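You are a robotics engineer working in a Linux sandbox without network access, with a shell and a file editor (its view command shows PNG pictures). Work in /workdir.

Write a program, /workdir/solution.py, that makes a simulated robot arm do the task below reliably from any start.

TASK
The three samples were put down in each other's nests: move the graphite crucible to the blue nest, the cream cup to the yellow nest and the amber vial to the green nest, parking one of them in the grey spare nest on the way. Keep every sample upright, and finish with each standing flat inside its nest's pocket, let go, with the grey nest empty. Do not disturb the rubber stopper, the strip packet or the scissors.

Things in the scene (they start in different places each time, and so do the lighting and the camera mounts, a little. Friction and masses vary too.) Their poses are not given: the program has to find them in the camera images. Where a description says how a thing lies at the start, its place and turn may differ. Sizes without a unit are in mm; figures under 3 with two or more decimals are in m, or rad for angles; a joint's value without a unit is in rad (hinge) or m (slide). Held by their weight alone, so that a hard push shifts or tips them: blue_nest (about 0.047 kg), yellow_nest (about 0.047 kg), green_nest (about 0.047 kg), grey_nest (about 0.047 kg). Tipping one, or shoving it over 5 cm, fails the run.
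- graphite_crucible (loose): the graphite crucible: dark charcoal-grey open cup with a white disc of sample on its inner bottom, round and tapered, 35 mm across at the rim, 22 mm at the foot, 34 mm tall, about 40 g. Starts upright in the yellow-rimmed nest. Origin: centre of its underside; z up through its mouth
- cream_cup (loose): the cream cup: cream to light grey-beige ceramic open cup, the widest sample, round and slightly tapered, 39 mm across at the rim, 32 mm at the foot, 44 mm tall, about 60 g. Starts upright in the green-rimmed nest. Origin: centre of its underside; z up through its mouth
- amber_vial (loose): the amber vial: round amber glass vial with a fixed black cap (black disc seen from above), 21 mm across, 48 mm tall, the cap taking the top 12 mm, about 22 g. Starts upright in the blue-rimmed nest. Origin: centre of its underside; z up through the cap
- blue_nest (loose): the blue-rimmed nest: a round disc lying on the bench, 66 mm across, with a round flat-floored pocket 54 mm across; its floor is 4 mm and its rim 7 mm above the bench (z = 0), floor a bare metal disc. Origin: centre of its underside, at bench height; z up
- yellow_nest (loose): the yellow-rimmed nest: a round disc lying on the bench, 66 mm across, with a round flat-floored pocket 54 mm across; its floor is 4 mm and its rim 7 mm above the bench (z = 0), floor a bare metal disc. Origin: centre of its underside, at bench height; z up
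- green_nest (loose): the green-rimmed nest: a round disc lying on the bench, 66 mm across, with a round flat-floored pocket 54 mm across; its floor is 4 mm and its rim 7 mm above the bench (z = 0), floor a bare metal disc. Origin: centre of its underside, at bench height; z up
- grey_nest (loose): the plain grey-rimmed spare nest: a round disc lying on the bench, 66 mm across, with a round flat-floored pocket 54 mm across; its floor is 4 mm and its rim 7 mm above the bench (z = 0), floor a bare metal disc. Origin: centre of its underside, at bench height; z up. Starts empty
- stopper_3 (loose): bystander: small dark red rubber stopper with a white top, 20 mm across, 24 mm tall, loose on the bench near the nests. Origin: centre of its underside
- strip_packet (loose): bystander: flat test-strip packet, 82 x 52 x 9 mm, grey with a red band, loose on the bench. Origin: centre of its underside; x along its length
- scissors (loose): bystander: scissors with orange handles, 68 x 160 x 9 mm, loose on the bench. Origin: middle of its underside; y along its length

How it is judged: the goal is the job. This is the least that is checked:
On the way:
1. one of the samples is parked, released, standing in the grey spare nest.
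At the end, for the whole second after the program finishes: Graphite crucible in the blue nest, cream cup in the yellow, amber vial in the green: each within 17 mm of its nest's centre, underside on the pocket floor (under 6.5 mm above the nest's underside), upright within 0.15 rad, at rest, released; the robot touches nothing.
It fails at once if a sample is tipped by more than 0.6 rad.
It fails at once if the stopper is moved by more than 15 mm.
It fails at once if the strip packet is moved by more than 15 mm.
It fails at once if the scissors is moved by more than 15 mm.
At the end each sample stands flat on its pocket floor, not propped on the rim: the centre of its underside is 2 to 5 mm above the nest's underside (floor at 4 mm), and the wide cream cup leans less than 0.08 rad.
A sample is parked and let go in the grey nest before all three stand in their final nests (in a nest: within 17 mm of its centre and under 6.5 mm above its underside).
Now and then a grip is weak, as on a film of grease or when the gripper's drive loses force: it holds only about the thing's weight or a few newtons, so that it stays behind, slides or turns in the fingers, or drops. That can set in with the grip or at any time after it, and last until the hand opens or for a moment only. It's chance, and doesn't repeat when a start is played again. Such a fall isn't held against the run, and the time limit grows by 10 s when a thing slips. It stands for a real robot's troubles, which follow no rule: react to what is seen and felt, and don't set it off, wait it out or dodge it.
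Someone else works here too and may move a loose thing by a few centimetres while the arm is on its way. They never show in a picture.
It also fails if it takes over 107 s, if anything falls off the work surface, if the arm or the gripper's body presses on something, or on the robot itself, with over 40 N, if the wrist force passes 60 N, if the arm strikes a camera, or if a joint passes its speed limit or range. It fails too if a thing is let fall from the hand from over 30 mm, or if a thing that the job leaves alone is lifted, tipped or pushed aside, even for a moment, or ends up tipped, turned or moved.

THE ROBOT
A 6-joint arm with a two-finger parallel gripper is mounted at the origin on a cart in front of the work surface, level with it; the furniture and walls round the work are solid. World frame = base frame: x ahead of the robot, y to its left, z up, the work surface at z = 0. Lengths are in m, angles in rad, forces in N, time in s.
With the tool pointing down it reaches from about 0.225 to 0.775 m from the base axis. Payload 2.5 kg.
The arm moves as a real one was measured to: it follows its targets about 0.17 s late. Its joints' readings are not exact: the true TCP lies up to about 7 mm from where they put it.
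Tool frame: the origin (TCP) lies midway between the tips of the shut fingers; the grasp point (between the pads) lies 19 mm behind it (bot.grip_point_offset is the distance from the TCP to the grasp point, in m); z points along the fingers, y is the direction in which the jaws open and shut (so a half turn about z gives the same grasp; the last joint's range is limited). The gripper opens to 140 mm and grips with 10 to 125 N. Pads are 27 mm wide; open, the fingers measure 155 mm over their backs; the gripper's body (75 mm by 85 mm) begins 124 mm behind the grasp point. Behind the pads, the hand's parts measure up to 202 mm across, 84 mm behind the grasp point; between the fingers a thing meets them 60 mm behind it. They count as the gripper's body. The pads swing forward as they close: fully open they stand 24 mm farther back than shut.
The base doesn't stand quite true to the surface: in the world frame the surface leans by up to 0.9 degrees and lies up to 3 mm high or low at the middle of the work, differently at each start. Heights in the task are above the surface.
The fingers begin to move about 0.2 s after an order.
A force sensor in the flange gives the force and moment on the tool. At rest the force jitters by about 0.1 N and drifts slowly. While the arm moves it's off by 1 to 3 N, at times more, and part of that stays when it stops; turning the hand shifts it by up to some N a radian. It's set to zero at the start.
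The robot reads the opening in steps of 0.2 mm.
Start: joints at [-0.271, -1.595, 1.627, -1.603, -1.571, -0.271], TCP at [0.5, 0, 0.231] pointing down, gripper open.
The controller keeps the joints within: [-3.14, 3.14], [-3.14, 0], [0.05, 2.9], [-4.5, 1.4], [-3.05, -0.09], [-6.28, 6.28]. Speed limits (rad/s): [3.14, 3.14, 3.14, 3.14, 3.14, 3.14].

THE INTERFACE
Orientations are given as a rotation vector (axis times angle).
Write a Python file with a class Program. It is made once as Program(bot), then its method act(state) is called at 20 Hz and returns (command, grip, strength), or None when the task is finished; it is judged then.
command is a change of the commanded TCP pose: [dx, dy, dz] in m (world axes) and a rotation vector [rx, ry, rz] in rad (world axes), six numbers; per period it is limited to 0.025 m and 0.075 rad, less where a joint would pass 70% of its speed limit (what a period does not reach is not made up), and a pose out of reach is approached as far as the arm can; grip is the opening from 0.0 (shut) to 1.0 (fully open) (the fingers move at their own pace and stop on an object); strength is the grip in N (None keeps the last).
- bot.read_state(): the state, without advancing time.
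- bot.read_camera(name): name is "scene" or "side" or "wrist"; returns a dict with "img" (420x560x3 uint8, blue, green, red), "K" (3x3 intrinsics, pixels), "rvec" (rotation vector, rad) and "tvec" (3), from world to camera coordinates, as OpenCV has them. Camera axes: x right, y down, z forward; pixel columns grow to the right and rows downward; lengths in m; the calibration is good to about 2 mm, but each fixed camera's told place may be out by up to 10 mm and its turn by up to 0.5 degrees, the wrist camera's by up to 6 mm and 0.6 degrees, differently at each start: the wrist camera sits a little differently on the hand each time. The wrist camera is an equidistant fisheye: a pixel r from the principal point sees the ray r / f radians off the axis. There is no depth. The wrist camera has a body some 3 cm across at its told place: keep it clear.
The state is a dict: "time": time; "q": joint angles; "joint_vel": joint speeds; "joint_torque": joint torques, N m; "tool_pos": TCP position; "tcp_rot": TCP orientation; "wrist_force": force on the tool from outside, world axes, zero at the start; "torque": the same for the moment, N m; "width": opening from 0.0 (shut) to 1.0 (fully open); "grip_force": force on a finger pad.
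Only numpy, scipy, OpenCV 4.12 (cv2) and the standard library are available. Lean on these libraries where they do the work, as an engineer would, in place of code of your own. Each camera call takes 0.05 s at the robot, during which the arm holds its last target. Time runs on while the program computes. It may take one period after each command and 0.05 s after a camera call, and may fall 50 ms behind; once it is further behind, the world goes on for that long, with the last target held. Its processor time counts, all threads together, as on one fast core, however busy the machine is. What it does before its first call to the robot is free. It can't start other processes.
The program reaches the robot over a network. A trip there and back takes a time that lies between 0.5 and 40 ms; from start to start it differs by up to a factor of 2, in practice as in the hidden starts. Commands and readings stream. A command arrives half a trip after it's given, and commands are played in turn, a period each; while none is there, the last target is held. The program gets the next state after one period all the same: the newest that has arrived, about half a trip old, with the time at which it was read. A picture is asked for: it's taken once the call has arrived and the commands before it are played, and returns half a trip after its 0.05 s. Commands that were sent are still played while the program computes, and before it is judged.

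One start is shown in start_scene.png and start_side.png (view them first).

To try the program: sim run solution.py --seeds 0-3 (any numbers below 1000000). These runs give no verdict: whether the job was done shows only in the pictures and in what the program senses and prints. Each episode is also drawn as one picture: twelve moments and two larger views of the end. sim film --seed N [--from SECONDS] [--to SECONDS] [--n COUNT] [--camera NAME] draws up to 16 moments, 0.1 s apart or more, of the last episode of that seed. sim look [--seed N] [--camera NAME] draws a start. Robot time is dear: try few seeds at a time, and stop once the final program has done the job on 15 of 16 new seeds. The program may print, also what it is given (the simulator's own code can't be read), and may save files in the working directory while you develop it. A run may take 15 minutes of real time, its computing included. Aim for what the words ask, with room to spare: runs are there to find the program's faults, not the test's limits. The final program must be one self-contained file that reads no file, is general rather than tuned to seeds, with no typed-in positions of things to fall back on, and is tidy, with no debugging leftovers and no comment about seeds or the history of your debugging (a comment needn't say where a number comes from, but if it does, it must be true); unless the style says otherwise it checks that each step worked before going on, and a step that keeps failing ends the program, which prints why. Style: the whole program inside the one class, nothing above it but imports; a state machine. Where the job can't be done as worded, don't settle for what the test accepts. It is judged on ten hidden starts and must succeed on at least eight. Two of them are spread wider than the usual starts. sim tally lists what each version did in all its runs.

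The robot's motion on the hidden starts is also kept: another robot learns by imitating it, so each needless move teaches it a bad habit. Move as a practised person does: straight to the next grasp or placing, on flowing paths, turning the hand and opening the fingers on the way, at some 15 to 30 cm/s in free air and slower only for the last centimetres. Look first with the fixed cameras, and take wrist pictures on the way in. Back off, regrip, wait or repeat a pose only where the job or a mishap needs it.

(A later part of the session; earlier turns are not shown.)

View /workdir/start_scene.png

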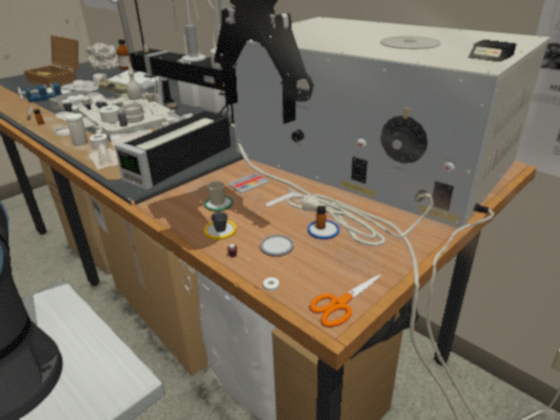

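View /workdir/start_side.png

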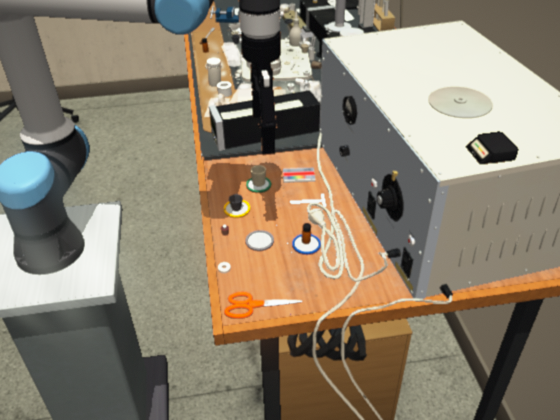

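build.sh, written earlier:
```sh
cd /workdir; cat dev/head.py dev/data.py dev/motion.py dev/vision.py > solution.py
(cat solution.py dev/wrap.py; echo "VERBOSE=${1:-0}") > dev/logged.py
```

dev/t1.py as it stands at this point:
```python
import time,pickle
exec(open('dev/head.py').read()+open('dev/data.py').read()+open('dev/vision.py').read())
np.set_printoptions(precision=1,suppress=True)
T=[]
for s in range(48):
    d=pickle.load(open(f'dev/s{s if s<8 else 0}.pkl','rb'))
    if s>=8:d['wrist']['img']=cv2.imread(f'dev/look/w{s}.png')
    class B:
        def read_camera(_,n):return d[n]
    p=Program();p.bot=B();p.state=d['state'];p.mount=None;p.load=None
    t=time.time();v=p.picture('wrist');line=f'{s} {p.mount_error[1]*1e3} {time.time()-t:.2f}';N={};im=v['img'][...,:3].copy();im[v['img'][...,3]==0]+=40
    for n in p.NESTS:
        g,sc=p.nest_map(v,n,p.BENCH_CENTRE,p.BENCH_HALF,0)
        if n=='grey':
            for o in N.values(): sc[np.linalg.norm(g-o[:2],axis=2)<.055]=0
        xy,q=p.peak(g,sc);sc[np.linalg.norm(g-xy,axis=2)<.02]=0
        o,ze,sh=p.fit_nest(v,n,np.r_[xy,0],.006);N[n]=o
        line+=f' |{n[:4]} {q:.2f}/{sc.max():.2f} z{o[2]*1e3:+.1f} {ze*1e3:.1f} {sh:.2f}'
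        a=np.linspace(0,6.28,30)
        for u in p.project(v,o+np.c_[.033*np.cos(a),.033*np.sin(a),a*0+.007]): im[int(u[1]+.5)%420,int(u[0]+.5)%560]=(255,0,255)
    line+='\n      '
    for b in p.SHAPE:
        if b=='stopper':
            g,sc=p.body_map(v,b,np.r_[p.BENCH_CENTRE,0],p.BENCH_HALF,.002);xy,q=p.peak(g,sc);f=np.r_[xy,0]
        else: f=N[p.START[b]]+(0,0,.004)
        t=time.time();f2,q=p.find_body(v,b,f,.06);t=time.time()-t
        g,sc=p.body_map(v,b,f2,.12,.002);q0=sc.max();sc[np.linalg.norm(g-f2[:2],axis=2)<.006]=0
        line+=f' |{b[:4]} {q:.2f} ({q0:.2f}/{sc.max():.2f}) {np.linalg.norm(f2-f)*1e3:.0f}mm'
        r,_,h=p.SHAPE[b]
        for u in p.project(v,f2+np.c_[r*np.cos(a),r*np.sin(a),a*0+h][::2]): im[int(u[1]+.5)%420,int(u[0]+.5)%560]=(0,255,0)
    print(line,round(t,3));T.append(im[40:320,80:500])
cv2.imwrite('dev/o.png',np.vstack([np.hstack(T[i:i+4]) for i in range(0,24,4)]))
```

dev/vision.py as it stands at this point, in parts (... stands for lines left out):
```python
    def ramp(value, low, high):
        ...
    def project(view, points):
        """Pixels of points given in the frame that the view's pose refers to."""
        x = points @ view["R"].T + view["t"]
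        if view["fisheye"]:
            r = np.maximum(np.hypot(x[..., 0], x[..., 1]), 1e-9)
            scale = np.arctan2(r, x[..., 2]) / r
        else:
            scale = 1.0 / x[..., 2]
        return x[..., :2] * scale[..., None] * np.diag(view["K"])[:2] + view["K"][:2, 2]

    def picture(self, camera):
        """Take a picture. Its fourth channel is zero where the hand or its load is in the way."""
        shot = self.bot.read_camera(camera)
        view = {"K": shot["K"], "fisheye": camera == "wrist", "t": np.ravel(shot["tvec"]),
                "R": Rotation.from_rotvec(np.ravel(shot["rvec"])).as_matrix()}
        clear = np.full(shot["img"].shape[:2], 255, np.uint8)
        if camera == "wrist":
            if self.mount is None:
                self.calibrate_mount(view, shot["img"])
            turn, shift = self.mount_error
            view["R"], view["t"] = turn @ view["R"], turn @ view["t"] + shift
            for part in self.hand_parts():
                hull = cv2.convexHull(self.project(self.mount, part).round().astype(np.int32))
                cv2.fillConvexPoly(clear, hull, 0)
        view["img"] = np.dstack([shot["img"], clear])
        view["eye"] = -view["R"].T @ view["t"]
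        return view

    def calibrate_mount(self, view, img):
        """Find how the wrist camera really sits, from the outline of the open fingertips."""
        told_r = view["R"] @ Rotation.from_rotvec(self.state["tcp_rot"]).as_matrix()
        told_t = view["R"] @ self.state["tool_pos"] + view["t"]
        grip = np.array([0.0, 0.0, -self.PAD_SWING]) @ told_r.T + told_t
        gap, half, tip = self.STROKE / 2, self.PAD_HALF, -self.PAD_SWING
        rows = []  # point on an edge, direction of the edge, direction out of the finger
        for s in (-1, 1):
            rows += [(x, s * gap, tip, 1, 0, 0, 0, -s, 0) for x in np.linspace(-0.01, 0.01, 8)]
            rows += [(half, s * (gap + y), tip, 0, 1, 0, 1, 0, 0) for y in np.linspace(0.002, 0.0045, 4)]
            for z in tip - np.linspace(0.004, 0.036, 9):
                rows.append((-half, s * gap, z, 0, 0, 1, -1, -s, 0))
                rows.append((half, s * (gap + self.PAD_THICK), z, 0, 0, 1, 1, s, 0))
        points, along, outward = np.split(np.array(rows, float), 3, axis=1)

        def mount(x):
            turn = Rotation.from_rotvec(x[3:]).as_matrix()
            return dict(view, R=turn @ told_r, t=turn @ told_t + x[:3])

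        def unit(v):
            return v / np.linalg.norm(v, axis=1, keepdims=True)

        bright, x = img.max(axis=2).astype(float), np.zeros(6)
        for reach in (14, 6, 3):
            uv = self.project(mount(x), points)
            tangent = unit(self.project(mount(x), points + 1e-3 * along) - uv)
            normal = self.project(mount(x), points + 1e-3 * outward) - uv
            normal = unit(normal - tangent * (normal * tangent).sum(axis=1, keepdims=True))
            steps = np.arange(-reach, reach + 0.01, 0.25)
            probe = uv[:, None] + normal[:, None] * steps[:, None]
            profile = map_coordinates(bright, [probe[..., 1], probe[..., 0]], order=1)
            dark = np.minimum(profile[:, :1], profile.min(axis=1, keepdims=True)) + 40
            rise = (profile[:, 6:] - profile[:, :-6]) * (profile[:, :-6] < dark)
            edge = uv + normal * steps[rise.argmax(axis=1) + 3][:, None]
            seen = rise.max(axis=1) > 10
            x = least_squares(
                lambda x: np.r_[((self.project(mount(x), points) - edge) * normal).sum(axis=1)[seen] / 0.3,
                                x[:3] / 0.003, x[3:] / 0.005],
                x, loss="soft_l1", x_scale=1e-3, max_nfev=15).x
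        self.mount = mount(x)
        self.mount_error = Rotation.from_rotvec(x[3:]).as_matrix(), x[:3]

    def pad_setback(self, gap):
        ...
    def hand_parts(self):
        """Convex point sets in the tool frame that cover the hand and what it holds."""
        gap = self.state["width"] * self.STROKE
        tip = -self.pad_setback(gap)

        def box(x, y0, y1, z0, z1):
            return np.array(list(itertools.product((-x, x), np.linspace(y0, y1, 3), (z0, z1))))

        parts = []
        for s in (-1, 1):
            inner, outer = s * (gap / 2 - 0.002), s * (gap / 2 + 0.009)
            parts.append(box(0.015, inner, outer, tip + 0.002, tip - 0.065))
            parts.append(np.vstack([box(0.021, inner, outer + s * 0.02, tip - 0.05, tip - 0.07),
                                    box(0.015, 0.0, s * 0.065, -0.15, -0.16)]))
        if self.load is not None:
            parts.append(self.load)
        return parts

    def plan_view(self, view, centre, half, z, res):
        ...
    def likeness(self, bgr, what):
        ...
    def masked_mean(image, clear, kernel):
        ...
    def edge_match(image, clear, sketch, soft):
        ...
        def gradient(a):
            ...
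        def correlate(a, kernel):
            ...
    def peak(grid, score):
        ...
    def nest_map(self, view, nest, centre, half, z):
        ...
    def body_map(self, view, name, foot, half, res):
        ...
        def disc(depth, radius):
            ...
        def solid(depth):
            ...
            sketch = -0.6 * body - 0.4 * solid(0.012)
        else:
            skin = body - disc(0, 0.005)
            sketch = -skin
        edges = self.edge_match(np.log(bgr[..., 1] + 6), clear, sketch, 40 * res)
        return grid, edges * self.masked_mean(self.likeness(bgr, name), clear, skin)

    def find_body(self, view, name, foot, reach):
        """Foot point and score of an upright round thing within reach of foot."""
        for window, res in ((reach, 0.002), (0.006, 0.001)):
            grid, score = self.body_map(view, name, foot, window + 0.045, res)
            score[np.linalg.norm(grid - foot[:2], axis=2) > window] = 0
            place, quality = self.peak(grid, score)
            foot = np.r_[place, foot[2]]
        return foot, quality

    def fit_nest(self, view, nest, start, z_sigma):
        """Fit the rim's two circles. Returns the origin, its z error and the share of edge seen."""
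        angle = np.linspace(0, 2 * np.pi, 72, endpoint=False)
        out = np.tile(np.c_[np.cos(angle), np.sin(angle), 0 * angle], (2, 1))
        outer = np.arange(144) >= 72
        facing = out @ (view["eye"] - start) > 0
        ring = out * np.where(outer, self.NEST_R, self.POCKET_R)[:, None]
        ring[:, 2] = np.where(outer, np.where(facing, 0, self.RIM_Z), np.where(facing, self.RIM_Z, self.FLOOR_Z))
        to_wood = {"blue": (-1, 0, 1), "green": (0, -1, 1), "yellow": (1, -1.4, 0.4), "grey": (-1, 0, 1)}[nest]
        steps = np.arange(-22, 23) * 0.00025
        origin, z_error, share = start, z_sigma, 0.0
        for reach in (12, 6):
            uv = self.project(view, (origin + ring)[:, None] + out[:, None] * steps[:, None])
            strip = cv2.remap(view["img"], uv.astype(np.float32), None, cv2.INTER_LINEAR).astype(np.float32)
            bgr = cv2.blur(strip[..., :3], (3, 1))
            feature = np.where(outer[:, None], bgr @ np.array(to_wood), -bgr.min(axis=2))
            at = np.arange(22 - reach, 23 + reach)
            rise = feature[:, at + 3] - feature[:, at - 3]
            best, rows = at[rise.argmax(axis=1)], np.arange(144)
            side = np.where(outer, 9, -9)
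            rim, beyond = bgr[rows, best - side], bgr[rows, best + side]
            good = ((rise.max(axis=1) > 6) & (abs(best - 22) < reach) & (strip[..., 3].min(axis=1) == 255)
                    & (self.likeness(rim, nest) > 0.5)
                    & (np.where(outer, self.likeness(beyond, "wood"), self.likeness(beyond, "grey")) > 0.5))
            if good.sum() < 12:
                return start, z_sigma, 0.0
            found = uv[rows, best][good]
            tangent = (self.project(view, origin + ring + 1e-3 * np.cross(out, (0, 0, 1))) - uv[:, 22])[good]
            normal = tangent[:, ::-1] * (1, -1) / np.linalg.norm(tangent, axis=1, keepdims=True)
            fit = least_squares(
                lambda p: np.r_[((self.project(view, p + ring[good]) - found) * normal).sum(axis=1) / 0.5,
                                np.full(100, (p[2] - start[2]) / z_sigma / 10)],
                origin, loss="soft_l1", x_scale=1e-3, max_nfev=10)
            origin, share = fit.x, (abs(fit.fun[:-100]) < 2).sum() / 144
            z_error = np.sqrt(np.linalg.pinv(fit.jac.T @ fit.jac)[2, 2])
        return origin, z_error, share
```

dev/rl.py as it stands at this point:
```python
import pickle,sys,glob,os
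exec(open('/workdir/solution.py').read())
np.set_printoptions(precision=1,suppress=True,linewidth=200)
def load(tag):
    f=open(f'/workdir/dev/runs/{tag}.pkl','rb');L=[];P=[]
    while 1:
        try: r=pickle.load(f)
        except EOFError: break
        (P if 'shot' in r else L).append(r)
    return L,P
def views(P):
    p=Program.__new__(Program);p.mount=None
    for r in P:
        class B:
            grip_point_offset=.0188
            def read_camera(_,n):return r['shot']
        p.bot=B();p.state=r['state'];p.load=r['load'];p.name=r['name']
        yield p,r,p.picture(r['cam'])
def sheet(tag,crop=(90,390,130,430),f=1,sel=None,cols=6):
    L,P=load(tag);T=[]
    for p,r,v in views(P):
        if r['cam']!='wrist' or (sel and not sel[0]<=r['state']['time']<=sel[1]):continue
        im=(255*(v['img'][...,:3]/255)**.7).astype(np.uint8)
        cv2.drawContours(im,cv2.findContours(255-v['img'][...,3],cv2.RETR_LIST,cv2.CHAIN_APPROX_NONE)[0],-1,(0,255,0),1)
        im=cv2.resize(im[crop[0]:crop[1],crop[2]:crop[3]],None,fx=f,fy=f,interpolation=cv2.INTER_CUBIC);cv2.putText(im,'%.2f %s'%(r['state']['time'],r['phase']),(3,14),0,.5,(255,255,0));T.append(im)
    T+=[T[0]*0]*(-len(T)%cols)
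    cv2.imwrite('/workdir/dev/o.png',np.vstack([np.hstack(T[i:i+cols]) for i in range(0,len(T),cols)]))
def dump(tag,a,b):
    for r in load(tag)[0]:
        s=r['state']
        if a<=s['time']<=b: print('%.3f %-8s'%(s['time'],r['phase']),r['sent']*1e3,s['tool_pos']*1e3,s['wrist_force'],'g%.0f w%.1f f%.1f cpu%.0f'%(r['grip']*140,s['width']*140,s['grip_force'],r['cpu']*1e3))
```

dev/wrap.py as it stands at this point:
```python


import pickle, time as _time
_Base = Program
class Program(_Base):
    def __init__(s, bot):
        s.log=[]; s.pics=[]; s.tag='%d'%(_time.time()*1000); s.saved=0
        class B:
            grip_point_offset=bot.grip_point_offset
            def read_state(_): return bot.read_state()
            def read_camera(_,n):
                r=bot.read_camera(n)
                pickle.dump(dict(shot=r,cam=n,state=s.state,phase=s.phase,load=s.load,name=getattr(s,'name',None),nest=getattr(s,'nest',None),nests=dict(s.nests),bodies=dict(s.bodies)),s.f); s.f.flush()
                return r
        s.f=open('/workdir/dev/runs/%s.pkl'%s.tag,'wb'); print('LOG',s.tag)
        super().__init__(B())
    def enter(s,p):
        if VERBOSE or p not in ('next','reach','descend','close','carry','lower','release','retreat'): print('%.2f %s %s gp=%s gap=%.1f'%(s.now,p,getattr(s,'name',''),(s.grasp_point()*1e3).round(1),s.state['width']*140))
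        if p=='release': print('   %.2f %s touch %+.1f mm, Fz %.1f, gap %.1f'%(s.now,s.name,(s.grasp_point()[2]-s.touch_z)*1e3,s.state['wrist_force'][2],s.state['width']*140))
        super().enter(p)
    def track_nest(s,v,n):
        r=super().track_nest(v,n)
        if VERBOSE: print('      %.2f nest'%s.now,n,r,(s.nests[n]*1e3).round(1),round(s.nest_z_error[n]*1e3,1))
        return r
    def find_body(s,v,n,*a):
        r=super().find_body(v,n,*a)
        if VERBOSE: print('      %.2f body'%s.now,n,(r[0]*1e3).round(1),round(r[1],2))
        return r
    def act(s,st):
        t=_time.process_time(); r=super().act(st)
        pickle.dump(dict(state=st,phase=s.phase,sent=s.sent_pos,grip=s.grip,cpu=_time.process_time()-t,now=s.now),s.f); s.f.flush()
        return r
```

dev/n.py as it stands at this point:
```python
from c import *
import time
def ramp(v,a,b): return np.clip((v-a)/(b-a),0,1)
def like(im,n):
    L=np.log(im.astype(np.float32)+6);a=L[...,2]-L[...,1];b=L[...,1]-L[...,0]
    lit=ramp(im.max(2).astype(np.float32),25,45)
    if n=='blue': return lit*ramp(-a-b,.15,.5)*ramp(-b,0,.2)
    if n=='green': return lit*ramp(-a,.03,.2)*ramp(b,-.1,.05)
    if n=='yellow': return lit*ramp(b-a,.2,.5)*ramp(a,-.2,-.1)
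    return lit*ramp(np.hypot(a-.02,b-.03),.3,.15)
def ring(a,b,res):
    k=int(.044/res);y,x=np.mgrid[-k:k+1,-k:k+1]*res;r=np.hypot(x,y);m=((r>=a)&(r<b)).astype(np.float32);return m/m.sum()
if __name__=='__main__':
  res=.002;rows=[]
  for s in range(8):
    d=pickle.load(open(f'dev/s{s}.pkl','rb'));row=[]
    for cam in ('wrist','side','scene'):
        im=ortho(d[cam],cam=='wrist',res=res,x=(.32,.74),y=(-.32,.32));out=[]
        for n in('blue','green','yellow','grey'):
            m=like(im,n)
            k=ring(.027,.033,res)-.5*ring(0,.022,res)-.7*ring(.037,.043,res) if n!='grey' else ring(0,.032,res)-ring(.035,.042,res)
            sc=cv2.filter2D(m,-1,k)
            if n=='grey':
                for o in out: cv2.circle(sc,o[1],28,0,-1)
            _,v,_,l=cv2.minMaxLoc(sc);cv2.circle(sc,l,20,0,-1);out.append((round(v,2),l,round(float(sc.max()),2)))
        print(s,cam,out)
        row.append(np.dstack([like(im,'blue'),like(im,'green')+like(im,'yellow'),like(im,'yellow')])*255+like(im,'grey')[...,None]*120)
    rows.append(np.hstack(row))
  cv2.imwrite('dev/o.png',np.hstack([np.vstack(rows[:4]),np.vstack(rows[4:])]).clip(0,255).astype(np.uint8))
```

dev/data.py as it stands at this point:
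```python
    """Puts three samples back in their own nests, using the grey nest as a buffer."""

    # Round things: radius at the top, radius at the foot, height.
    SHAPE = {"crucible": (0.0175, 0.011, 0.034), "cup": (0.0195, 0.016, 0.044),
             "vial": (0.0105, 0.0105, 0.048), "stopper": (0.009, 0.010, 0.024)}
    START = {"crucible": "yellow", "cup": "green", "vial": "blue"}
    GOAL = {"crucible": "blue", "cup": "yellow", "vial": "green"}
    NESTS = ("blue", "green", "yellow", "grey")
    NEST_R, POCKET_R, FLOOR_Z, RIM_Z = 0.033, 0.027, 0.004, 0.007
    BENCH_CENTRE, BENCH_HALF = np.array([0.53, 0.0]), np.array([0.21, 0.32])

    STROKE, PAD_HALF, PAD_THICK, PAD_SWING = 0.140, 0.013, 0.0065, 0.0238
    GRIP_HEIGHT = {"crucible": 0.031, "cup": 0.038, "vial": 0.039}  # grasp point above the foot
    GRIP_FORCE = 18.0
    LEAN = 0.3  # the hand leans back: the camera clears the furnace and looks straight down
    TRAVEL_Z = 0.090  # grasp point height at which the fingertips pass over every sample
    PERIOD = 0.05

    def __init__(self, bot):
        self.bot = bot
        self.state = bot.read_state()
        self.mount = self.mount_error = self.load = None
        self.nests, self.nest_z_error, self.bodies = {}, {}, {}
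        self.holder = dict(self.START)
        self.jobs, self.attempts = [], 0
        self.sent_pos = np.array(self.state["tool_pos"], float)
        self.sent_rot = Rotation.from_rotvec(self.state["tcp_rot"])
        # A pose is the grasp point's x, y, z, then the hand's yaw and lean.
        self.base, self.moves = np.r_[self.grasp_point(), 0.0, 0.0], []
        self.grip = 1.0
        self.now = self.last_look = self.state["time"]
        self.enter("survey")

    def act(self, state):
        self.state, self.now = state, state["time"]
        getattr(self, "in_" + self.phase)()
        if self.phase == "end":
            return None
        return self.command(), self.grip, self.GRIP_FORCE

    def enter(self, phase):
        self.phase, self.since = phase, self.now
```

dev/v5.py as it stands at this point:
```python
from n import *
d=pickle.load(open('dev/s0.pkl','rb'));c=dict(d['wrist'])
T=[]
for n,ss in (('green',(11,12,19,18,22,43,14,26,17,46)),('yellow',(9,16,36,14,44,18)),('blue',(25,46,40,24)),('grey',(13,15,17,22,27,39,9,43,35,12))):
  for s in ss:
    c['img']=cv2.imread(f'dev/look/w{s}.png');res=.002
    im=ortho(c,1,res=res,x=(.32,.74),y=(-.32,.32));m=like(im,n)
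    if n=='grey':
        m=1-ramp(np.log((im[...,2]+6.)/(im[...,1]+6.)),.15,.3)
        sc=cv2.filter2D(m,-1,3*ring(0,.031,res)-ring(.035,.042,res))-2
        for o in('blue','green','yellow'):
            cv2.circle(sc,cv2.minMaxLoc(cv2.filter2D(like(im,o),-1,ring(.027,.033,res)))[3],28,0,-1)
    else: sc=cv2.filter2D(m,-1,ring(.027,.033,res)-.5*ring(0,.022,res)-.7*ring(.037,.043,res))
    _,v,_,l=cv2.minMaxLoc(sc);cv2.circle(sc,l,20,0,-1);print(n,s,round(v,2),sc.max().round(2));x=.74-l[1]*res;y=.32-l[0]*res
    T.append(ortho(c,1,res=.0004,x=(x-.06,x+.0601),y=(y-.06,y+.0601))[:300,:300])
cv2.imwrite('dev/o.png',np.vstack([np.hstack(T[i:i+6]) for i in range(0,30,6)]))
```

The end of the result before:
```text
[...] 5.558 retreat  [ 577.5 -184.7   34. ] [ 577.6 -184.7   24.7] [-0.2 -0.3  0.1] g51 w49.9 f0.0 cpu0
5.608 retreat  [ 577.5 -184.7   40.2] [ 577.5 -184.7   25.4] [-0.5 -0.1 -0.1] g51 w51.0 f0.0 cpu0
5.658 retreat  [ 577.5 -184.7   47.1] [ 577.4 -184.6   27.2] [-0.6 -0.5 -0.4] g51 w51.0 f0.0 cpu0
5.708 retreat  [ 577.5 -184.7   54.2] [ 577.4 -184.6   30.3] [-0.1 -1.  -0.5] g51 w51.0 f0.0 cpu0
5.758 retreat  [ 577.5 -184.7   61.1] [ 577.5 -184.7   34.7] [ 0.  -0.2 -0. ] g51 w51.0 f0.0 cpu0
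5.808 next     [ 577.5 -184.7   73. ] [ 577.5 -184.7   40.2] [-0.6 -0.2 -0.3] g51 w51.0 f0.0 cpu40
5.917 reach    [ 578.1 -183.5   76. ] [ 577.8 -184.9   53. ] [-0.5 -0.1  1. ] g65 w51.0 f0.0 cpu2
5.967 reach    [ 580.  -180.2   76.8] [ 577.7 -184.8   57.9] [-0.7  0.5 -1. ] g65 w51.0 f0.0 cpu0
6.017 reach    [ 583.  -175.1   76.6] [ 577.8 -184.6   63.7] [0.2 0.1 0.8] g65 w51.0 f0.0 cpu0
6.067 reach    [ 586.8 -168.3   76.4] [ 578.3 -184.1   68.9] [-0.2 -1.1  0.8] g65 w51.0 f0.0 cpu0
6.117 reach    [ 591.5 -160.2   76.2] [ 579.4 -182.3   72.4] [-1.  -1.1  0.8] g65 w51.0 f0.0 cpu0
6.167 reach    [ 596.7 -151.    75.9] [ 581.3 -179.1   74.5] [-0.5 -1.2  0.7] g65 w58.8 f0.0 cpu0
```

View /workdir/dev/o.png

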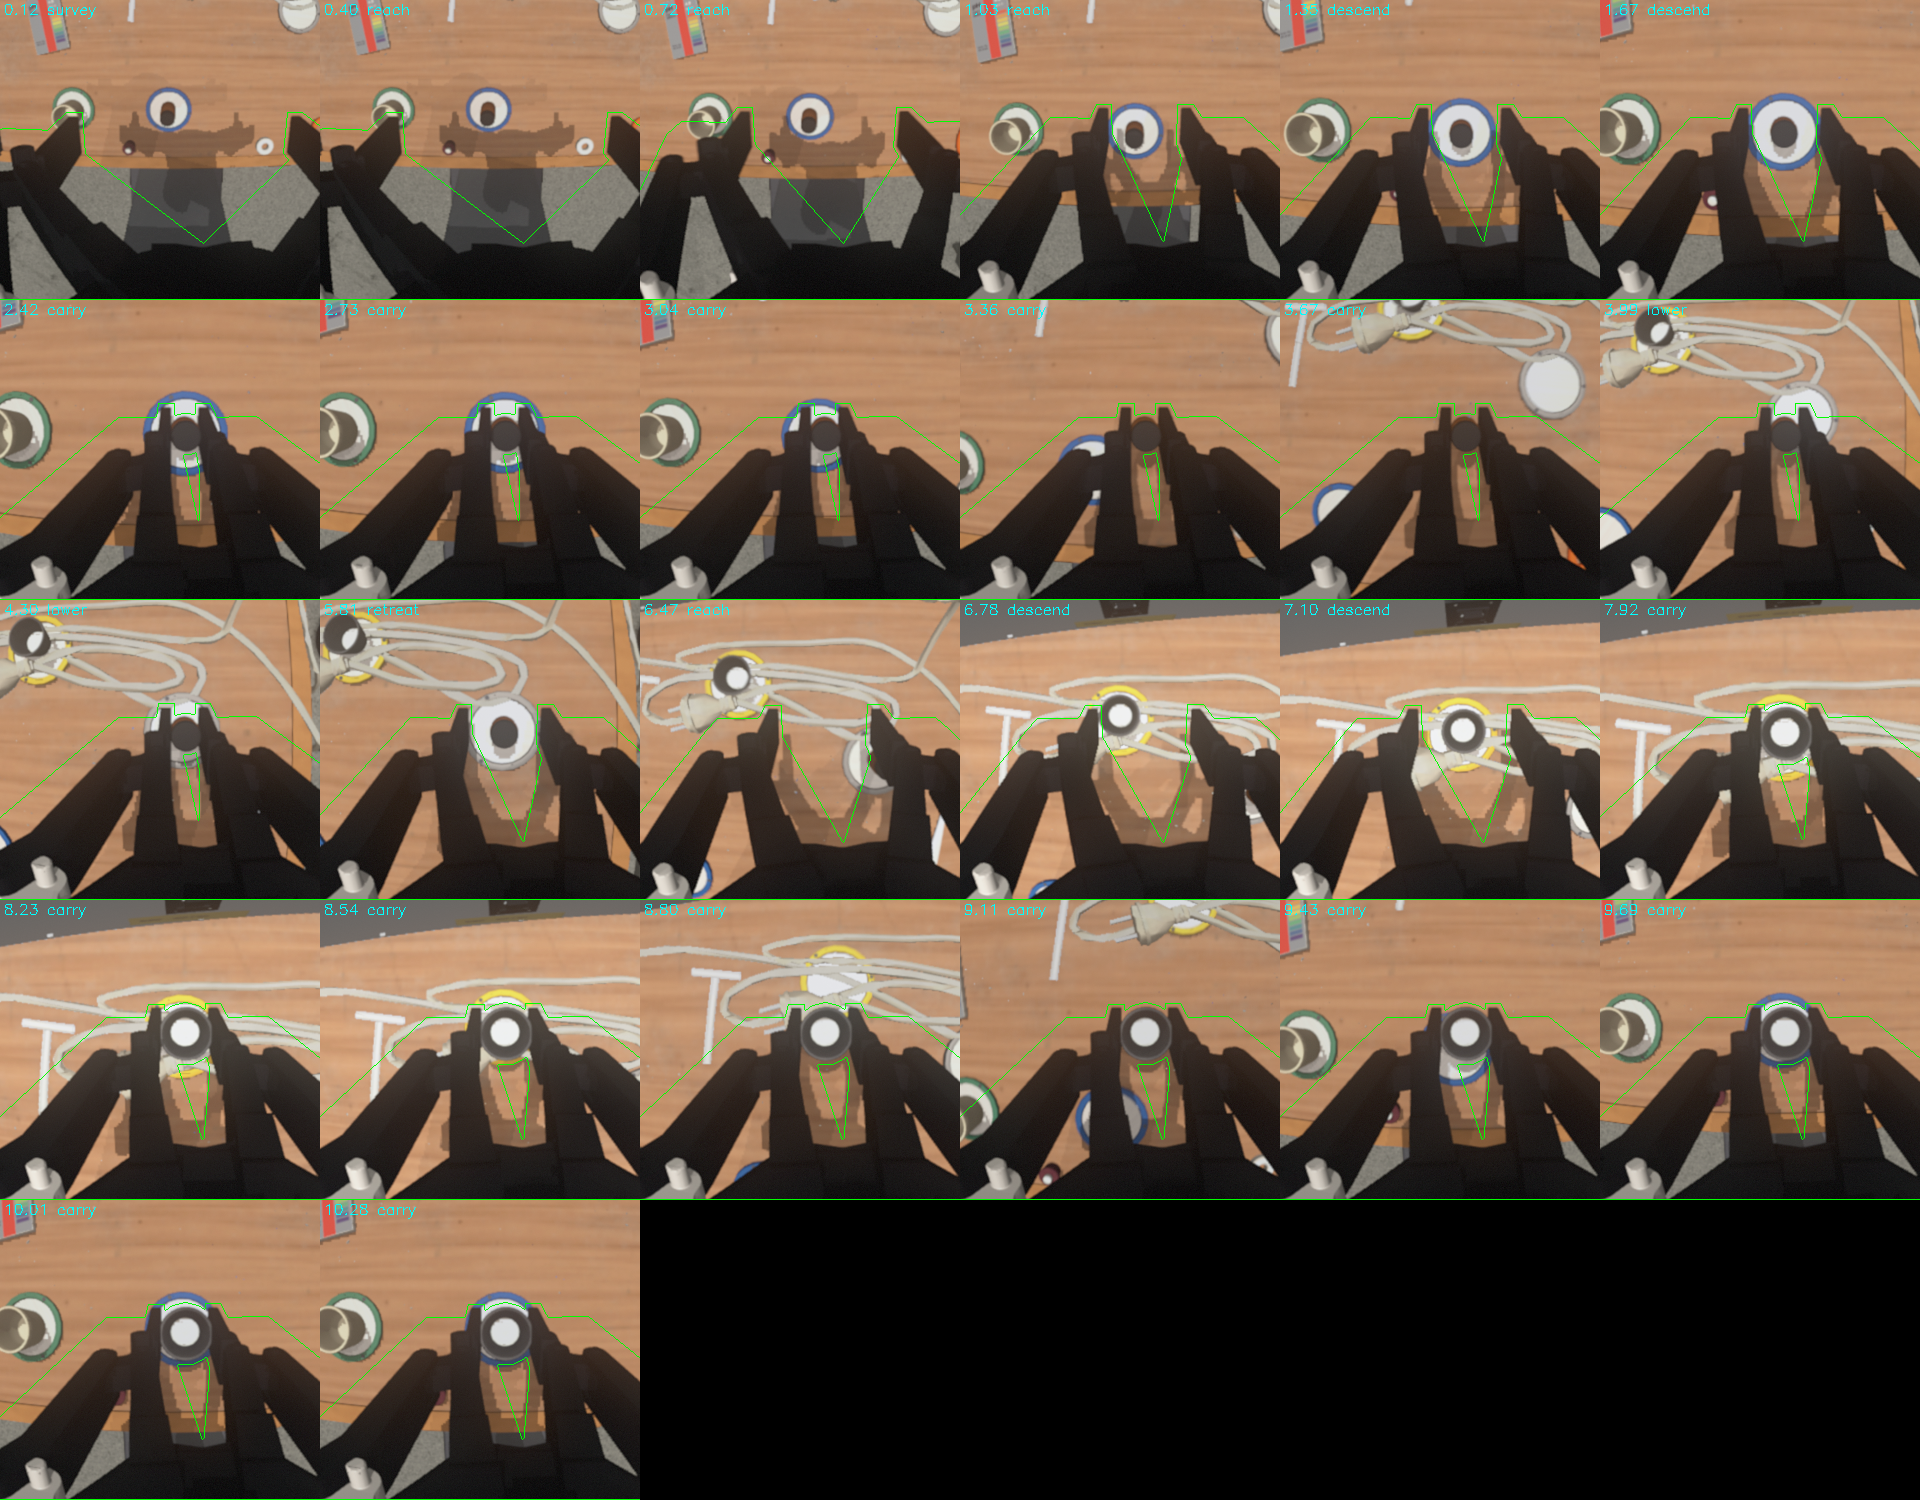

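```bash
cd /workdir; python3 - <<'E'
s=open('dev/vision.py').read()
a=s.index("        parts = []\n");b=s.index("        if self.load is not None")
s=s[:a]+'''        parts = [box(0.02, -0.05, 0.05, -0.157, -0.19)]
        for s in (-1, 1):
            y = gap / 2
            knuckle = box(0.017, s * y, s * (y + 0.022), tip - 0.060, tip - 0.075)
            parts += [box(0.0145, s * (y - 0.001), s * (y + 0.0085), tip + 0.001, tip - 0.065),
                      np.vstack([knuckle, box(0.019, s * 0.008, s * 0.03, -0.15, -0.16)]),
                      np.vstack([knuckle, box(0.016, s * 0.03, s * (0.065 + 0.3 * y), -0.15, -0.16)])]
'''+s[b:]
s=s.replace('''        shot = self.bot.read_camera(camera)
''','''        shot = self.bot.read_camera(camera)
        self.state = self.bot.read_state()
''')
open('dev/vision.py','w').write(s)
s=open('dev/rl.py').read()
s=s.replace("            def read_camera(_,n):return r['shot']","            def read_camera(_,n):return r['shot']\n            def read_state(_):return r['state']")
open('dev/rl.py','w').write(s)
s=open('dev/wrap.py').read()
s=s.replace("cam=n,state=s.state","cam=n,state=bot.read_state()")
open('dev/wrap.py','w').write(s)
s=open('dev/t1.py').read()
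s=s.replace("        def read_camera(_,n):return d[n]","        def read_camera(_,n):return d[n]\n        def read_state(_):return d['state']")
open('dev/t1.py','w').write(s)
E
sh dev/build.sh 1
cat > dev/t2.py <<'E'
exec(open('dev/rl.py').read())
sheet(1799218372821,(120,420,110,430),sel=(0,7.95))
for s in range(8):
    d=pickle.load(open(f'dev/s{s}.pkl','rb'))
    class B:
        def read_camera(_,n):return d[n]
        def read_state(_):return d['state']
    p=Program.__new__(Program);p.bot=B();p.state=d['state'];p.mount=None;p.load=None
    W={}
    for cam in('wrist','side','scene'):
        v=p.picture(cam);line=f'{s} {cam:5}';N={}
        for n in p.NESTS:
            g,sc=p.nest_map(v,n,p.BENCH_CENTRE,p.BENCH_HALF,0)
            if n=='grey':
                for o in N.values(): sc[np.linalg.norm(g-o[:2],axis=2)<.055]=0
            xy,q=p.peak(g,sc);sc[np.linalg.norm(g-xy,axis=2)<.02]=0;N[n]=xy;W.setdefault(n,xy)
            line+=f' |{n[:4]} {q:.2f}/{sc.max():.2f} {((xy-W[n])*1e3).round().astype(int)}'
        line+='\n          '
        for b in p.SHAPE:
            g,sc=p.body_map(v,b,np.r_[p.BENCH_CENTRE,0] if b=='stopper' else np.r_[N[p.START[b]],.004],p.BENCH_HALF if b=='stopper' else .15,.002);xy,q=p.peak(g,sc);sc[np.linalg.norm(g-xy,axis=2)<.02]=0;W.setdefault(b,xy)
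            line+=f' |{b[:4]} {q:.2f}/{sc.max():.2f} {((xy-W[b])*1e3).round().astype(int)}'
        print(line)
E
python3 dev/t2.py; python3 dev/t1.py >/dev/null; cp dev/o.png dev/z.png; python3 dev/t2.py >/dev/null;  python3 dev/t1.py | grep -o 'stop.*' | tr '\n' ' ' | sed 's/ 0.0[0-9]* stop/;/g'; python3 dev/t2.py >/dev/null
```

View /workdir/dev/o.png

```text
0 wrist |blue 0.81/0.13 [0 0] |gree 0.61/0.10 [0 0] |yell 0.89/0.13 [0 0] |grey 1.10/0.36 [0 0]
           |cruc 0.65/0.27 [0 0] |cup 0.39/0.23 [0 0] |vial 0.46/0.16 [0 0] |stop 0.37/0.12 [0 0]
0 side  |blue 0.67/0.14 [-8  3] |gree 0.63/0.13 [-10   2] |yell 0.82/0.14 [-8  2] |grey 1.04/0.25 [-9  2]
           |cruc 0.58/0.10 [-8  4] |cup 0.34/0.13 [-9  1] |vial 0.36/0.24 [-9  4] |stop 0.19/0.04 [-7  5]
0 scene |blue 0.31/0.08 [6 9] |gree 0.49/0.14 [2 4] |yell 0.71/0.15 [2 3] |grey 0.74/0.36 [6 7]
           |cruc 0.50/0.22 [4 6] |cup 0.25/0.25 [-119  -22] |vial 0.01/0.00 [ 7 12] |stop 0.02/0.01 [1 3]
1 wrist |blue 0.65/0.09 [0 0] |gree 0.57/0.12 [0 0] |yell 0.93/0.11 [0 0] |grey 1.09/0.45 [0 0]
           |cruc 0.40/0.09 [0 0] |cup 0.48/0.19 [0 0] |vial 0.56/0.24 [0 0] |stop 0.42/0.08 [0 0]
1 side  |blue 0.66/0.11 [ -1 -13] |gree 0.63/0.13 [  0 -10] |yell 0.84/0.15 [ -2 -11] |grey 1.07/0.47 [-1 -9]
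           |cruc 0.50/0.10 [ -2 -10] |cup 0.16/0.11 [-14 -51] |vial 0.40/0.33 [-1 97] |stop 0.16/0.03 [ 0 -7]
1 scene |blue 0.46/0.11 [-3 -4] |gree 0.67/0.15 [-1 -2] |yell 0.78/0.15 [-4 -3] |grey 0.95/0.35 [-2 -2]
           |cruc 0.49/0.23 [-2 -2] |cup 0.25/0.17 [-15 -13] |vial 0.13/0.13 [-2 -2] |stop 0.12/0.06 [2 1]
2 wrist |blue 0.75/0.12 [0 0] |gree 0.61/0.09 [0 0] |yell 0.88/0.10 [0 0] |grey 1.10/0.36 [0 0]
           |cruc 0.50/0.21 [0 0] |cup 0.59/0.13 [0 0] |vial 0.51/0.21 [0 0] |stop 0.36/0.08 [0 0]
2 side  |blue 0.64/0.12 [2 7] |gree 0.65/0.14 [ 3 13] |yell 0.74/0.15 [ 3 10] |grey 1.04/0.31 [ 3 12]
           |cruc 0.54/0.13 [ 3 11] |cup 0.39/0.13 [ 4 15] |vial 0.41/0.35 [3 8] |stop 0.19/0.04 [2 7]
2 scene |blue 0.55/0.12 [-15   3] |gree 0.53/0.15 [-8  6] |yell 0.64/0.16 [-12   4] |grey 0.85/0.34 [-8  9]
           |cruc 0.49/0.21 [-10   6] |cup 0.19/0.12 [-6  9] |vial 0.26/0.11 [-14   2] |stop 0.10/0.06 [-13   0]
3 wrist |blue 0.74/0.08 [0 0] |gree 0.55/0.09 [0 0] |yell 0.79/0.11 [0 0] |grey 1.05/0.46 [0 0]
           |cruc 0.56/0.21 [0 0] |cup 0.44/0.21 [0 0] |vial 0.42/0.12 [0 0] |stop 0.28/0.18 [0 0]
3 side  |blue 0.63/0.11 [  0 -14] |gree 0.52/0.12 [ -1 -10] |yell 0.81/0.13 [  0 -13] |grey 1.06/0.56 [  0 -16]
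           |cruc 0.53/0.15 [ -1 -13] |cup 0.43/0.14 [ 0 -9] |vial 0.34/0.26 [  0 -11] |stop 0.16/0.13 [ -1 -14]
3 scene |blue 0.46/0.11 [-14  -6] |gree 0.50/0.14 [-13  -2] |yell 0.78/0.15 [-15  -6] |grey 0.81/0.39 [-17 -10]
           |cruc 0.42/0.22 [-15  -5] |cup 0.35/0.24 [-11   0] |vial 0.23/0.17 [-13  -1] |stop 0.08/0.08 [-13  -6]
4 wrist |blue 0.84/0.17 [0 0] |gree 0.49/0.10 [0 0] |yell 0.88/0.10 [0 0] |grey 1.14/0.43 [0 0]
           |cruc 0.57/0.17 [0 0] |cup 0.55/0.28 [0 0] |vial 0.43/0.20 [0 0] |stop 0.41/0.07 [0 0]
4 side  |blue 0.63/0.11 [-7  0] |gree 0.54/0.11 [-9  1] |yell 0.80/0.12 [-8 -1] |grey 1.10/0.49 [-8 -2]
           |cruc 0.48/0.13 [-8 -2] |cup 0.44/0.24 [-10   2] |vial 0.34/0.19 [ 98 155] |stop 0.12/0.02 [-6  3]
4 scene |blue 0.38/0.08 [-5  7] |gree 0.49/0.13 [-6  8] |yell 0.75/0.15 [-6  7] |grey 0.93/0.37 [-7  5]
           |cruc 0.45/0.18 [-4  7] |cup 0.34/0.23 [-5 11] |vial 0.05/0.03 [-4  9] |stop 0.04/0.02 [-7  3]
5 wrist |blue 0.75/0.10 [0 0] |gree 0.75/0.17 [0 0] |yell 0.47/0.11 [0 0] |grey 1.16/0.41 [0 0]
           |cruc 0.48/0.41 [0 0] |cup 0.64/0.14 [0 0] |vial 0.51/0.28 [0 0] |stop 0.48/0.03 [0 0]
5 side  |blue 0.71/0.10 [-8  2] |gree 0.67/0.13 [-5 12] |yell 0.41/0.30 [-8  4] |grey 1.13/0.22 [-7  6]
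           |cruc 0.36/0.34 [116  50] |cup 0.34/0.11 [-3 11] |vial 0.36/0.14 [-7  2] |stop 0.26/0.05 [-6 10]
5 scene |blue 0.62/0.10 [-8 -2] |gree 0.58/0.13 [-1  0] |yell 0.39/0.22 [-10  -5] |grey 0.98/0.48 [-5 -3]
           |cruc 0.40/0.40 [-5 -1] |cup 0.17/0.16 [ 2 -1] |vial 0.19/0.19 [ 133 -137] |stop 0.13/0.06 [-2  0]
6 wrist |blue 0.79/0.09 [0 0] |gree 0.64/0.10 [0 0] |yell 0.93/0.10 [0 0] |grey 1.12/0.31 [0 0]
           |cruc 0.57/0.25 [0 0] |cup 0.49/0.14 [0 0] |vial 0.42/0.28 [0 0] |stop 0.42/0.10 [0 0]
6 side  |blue 0.68/0.11 [ 6 12] |gree 0.67/0.12 [ 4 12] |yell 0.80/0.13 [ 5 11] |grey 0.98/0.31 [ 7 11]
           |cruc 0.53/0.08 [ 5 12] |cup 0.38/0.12 [ 4 13] |vial 0.36/0.22 [ 5 14] |stop 0.23/0.02 [ 7 14]
6 scene |blue 0.30/0.06 [ 5 14] |gree 0.59/0.12 [ 5 13] |yell 0.70/0.15 [ 5 13] |grey 0.79/0.36 [ 3 13]
           |cruc 0.40/0.13 [ 7 13] |cup 0.30/0.19 [ 8 15] |vial 0.03/0.02 [ 5 18] |stop 0.09/0.04 [ 3 11]
7 wrist |blue 0.80/0.13 [0 0] |gree 0.61/0.19 [0 0] |yell 0.78/0.16 [0 0] |grey 1.15/0.40 [0 0]
           |cruc 0.62/0.26 [0 0] |cup 0.49/0.17 [0 0] |vial 0.46/0.22 [0 0] |stop 0.42/0.10 [0 0]
7 side  |blue 0.73/0.11 [-10   6] |gree 0.55/0.13 [-9 10] |yell 0.79/0.15 [-9  7] |grey 1.12/0.21 [-10   7]
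           |cruc 0.60/0.22 [-10   7] |cup 0.44/0.21 [-9 11] |vial 0.41/0.36 [-11   6] |stop 0.20/0.04 [-9  8]
7 scene |blue 0.47/0.09 [-12  -1] |gree 0.41/0.12 [-4  2] |yell 0.72/0.17 [-8  1] |grey 0.86/0.38 [-14  -2]
           |cruc 0.50/0.17 [-7  2] |cup 0.32/0.18 [-2  4] |vial 0.03/0.01 [-13  -1] |stop 0.04/0.02 [-5  1]
Traceback (most recent call last):
  File "/workdir/dev/t1.py", line 11, in <module>
    p=Program();p.bot=B();p.state=d['state'];p.mount=None;p.load=None
TypeError: Program.__init__() missing 1 required positional argument: 'bot'
Traceback (most recent call last):
  File "/workdir/dev/t1.py", line 11, in <module>
    p=Program();p.bot=B();p.state=d['state'];p.mount=None;p.load=None
TypeError: Program.__init__() missing 1 required positional argument: 'bot'
```

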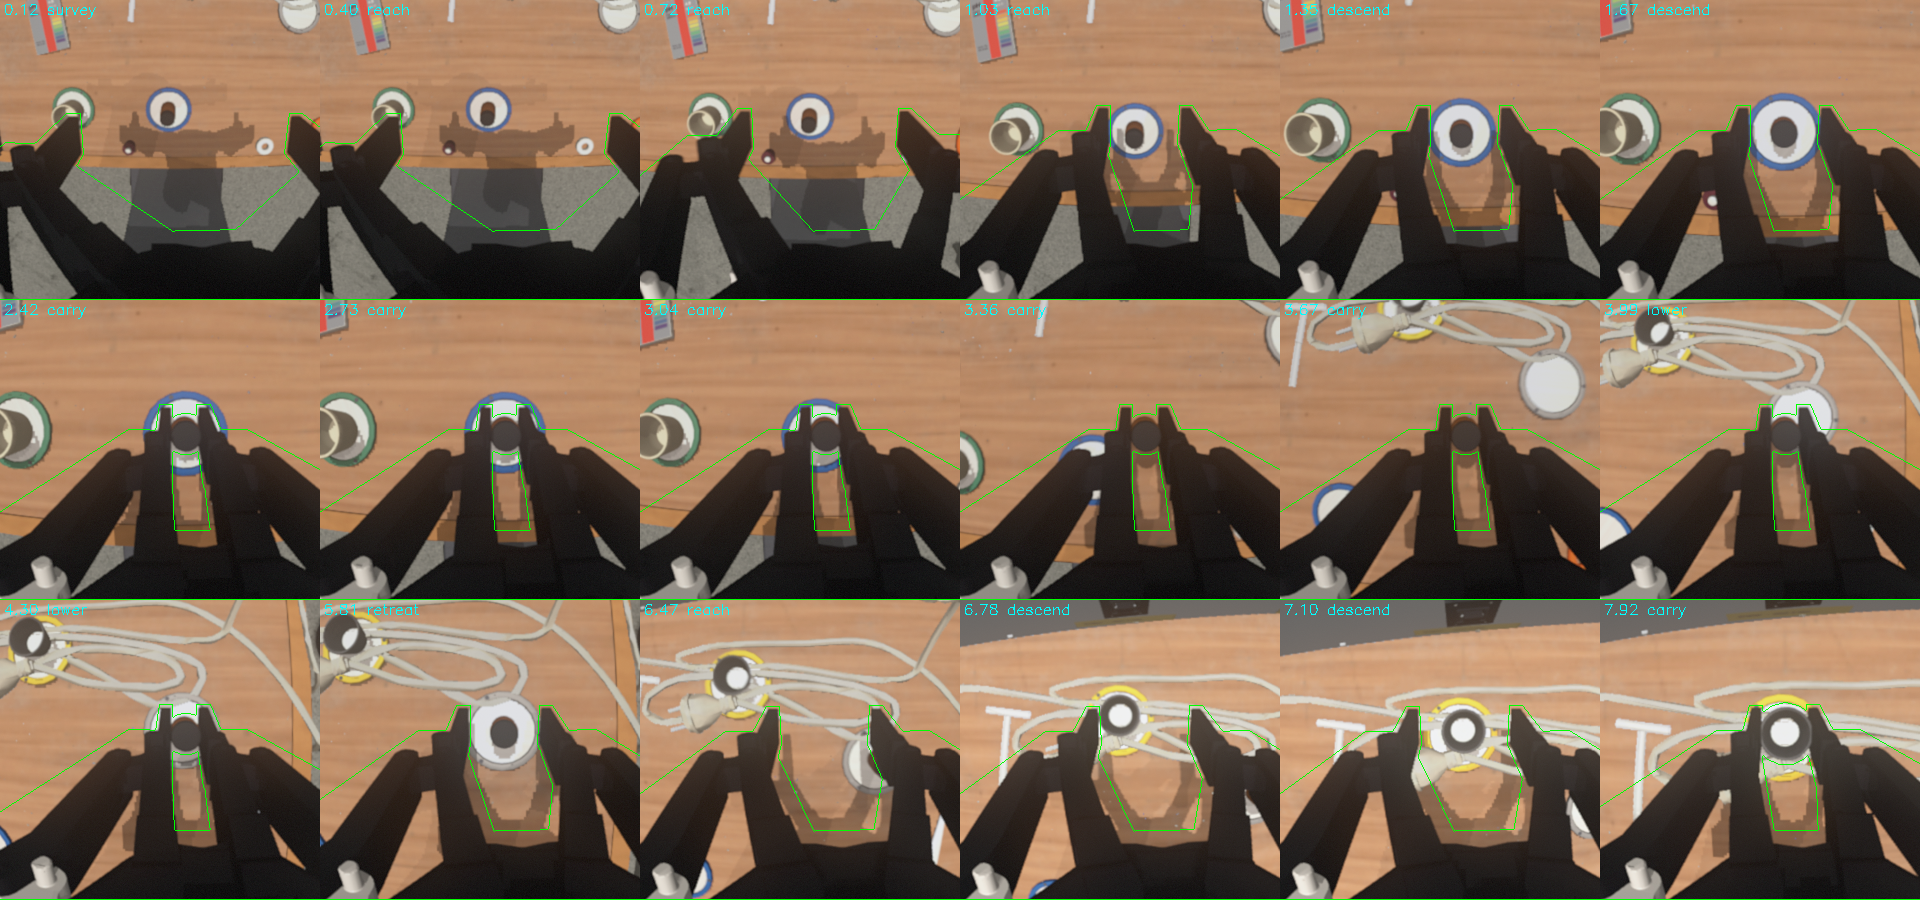

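```bash
cd /workdir; python3 - <<'E'
s=open('dev/vision.py').read()
a=s.index("    def picture(");b=s.index("    def calibrate_mount")
s=s[:a]+'''    def picture(self, camera):
        """Take a picture. Its fourth channel is zero where the hand or its load is in the way."""
        shot = self.bot.read_camera(camera)
        self.state = self.bot.read_state()
        view = {"camera": camera, "K": shot["K"], "size": shot["img"].shape[:2], "t": np.ravel(shot["tvec"]),
                "R": Rotation.from_rotvec(np.ravel(shot["rvec"])).as_matrix()}
        if camera == "wrist":
            if self.mount is None:
                self.calibrate_mount(view, shot["img"])
            turn, shift = self.mount_error
            view["R"], view["t"] = turn @ view["R"], turn @ view["t"] + shift
        view["eye"] = -view["R"].T @ view["t"]
        view["img"] = np.dstack([shot["img"], self.hand_mask(view)])
        return view

    def from_tool(self, view):
        """The view with its pose referred to the tool frame."""
        if view["camera"] == "wrist":
            return self.mount
        return dict(view, R=view["R"] @ Rotation.from_rotvec(self.state["tcp_rot"]).as_matrix(),
                    t=view["R"] @ self.state["tool_pos"] + view["t"])

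    def hand_mask(self, view):
        clear, local = np.full(view["size"], 255, np.uint8), self.from_tool(view)
        for part in self.hand_parts():
            cv2.fillConvexPoly(clear, cv2.convexHull(self.project(local, part).round().astype(np.int32)), 0)
        return clear

    def visible_share(self, camera, centre, radius):
        """How much of a level circle a camera would see past the hand just now."""
        view = self.mount if camera == "wrist" else self.fixed_views[camera]
        points = (centre + radius * self.CIRCLE - self.state["tool_pos"]) @ Rotation.from_rotvec(
            self.state["tcp_rot"]).as_matrix()
        uv = self.project(self.from_tool(view), points)
        return map_coordinates(self.hand_mask(view), uv.T[::-1], order=0).mean() / 255

'''+s[b:]
s=s.replace('if view["fisheye"]:','if view["camera"] == "wrist":')
s=s.replace('''        grip = np.array([0.0, 0.0, -self.PAD_SWING]) @ told_r.T + told_t\n''','')
s=s.replace('''            rise = (profile[:, 6:] - profile[:, :-6]) * (profile[:, :-6] < dark)
''','''            light = 255 * (profile / 255) ** self.GAMMA
            rise = (light[:, 6:] - light[:, :-6]) * (profile[:, :-6] < dark + 20)
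''').replace("rise.max(axis=1) > 10","rise.max(axis=1) > 3")
s=s.replace('''            feature = np.where(outer[:, None], bgr @ np.array(to_wood), -bgr.min(axis=2))
''','''            light = 255 * (bgr / 255) ** self.GAMMA
            feature = np.where(outer[:, None], light @ np.array(to_wood), -light.min(axis=2))
''').replace("rise.max(axis=1) > 6","rise.max(axis=1) > 2")
s=s.replace('''        angle = np.linspace(0, 2 * np.pi, 72, endpoint=False)
        out = np.tile(np.c_[np.cos(angle), np.sin(angle), 0 * angle], (2, 1))
''','''        out = np.tile(self.CIRCLE, (2, 1))
''')
s=s.replace('''    def find_body(self, view, name, foot, reach):
        """Foot point and score of an upright round thing within reach of foot."""
        for window, res in ((reach, 0.002), (0.006, 0.001)):
            grid, score = self.body_map(view, name, foot, window + 0.045, res)
            score[np.linalg.norm(grid - foot[:2], axis=2) > window] = 0
''','''    def find_body(self, view, name, foot, reach):
        """Foot point and score of an upright round thing within reach of foot."""
        for window, res in ((reach, 0.002), (0.008, 0.001)):
            grid, score = self.body_map(view, name, foot, window + 0.045, res)
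            score[np.linalg.norm(grid - foot[:2], axis=2) > window] = 0
            for other, place in self.bodies.items():
                if other != name:
                    score[np.linalg.norm(grid - place[:2], axis=2) < 0.02] = 0
''')
open('dev/vision.py','w').write(s)
s=open('dev/data.py').read()
s=s.replace("0.140, 0.013, 0.0065, 0.0238\n","0.140, 0.0135, 0.0075, 0.0238\n    GAMMA = 2.2\n    CIRCLE = np.array([(np.cos(a), np.sin(a), 0.0) for a in np.radians(np.arange(0, 360, 5))])\n")
open('dev/data.py','w').write(s)
E
cat > dev/t3.py <<'E'
exec(open('dev/rl.py').read())
for G in (1,1.6,2.2):
  Z=[];M=[];S=[]
  for s in range(48):
    d=pickle.load(open(f'dev/s{s if s<8 else 0}.pkl','rb'))
    if s>=8:d['wrist']['img']=cv2.imread(f'dev/look/w{s}.png')
    class B:
        def read_camera(_,n):return d[n]
        def read_state(_):return d['state']
    p=Program.__new__(Program);p.bot=B();p.mount=None;p.load=None;p.GAMMA=G;p.bodies={}
    v=p.picture('wrist');M.append(np.r_[p.mount_error[1]*1e3,np.degrees(Rotation.from_matrix(p.mount_error[0]).as_rotvec())]);N={};z=[]
    for n in p.NESTS:
        g,sc=p.nest_map(v,n,p.BENCH_CENTRE,p.BENCH_HALF,0)
        if n=='grey':
            for o in N.values(): sc[np.linalg.norm(g-o[:2],axis=2)<.055]=0
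        xy,q=p.peak(g,sc);o,ze,sh=p.fit_nest(v,n,np.r_[xy,0],.02);N[n]=o;z.append(o[2]*1e3 if sh>.55 else np.nan)
    Z.append(z)
    g,sc=p.body_map(v,'stopper',np.r_[p.BENCH_CENTRE,0],p.BENCH_HALF,.002);xy,q=p.peak(g,sc);sc[np.linalg.norm(g-xy,axis=2)<.02]=0;S.append('%.2f/%.2f'%(q,sc.max()))
  Z=np.array(Z);print(G,np.mean(M,0),np.std(M,0),np.nanmean(Z,0),np.nanstd(Z,0),np.nanstd(Z-np.nanmean(Z,1)[:,None],0),np.isnan(Z).sum())
print(S)
E
sh dev/build.sh 1; python3 dev/t3.py
```

```text
1 [-0.1  2.3 -1.8  0.4 -0.   0.1] [2.1 2.3 2.6 0.2 0.1 0.3] [-3.1 -5.9 -3.7 -4. ] [2.8 2.4 2.7 2.8] [2.1 2.  1.8 2. ] 21
1.6 [-0.1  1.8 -1.3  0.3 -0.   0.1] [2.1 2.3 2.7 0.2 0.2 0.3] [-2.8 -3.7 -6.6 -3.1] [3.  2.4 2.5 2.8] [2.3 2.1 1.8 2.1] 21
2.2 [ 0.   1.7 -1.1  0.3 -0.1  0.1] [2.  2.3 2.7 0.2 0.2 0.3] [-2.3 -2.2 -9.6 -3. ] [3.2 2.4 2.7 3.1] [2.4 1.9 2.1 2.4] 23
['0.36/0.12', '0.38/0.08', '0.34/0.08', '0.28/0.18', '0.40/0.06', '0.43/0.03', '0.43/0.10', '0.44/0.10', '0.38/0.06', '0.19/0.05', '0.37/0.11', '0.40/0.09', '0.48/0.06', '0.31/0.04', '0.29/0.08', '0.38/0.06', '0.28/0.08', '0.41/0.08', '0.32/0.09', '0.33/0.04', '0.29/0.18', '0.44/0.17', '0.39/0.12', '0.41/0.08', '0.43/0.07', '0.39/0.10', '0.40/0.05', '0.31/0.06', '0.40/0.17', '0.43/0.10', '0.41/0.08', '0.44/0.09', '0.44/0.04', '0.39/0.07', '0.40/0.20', '0.34/0.10', '0.30/0.00', '0.38/0.10', '0.31/0.04', '0.39/0.07', '0.33/0.09', '0.38/0.06', '0.31/0.03', '0.38/0.09', '0.41/0.09', '0.43/0.09', '0.33/0.06', '0.41/0.03']
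```

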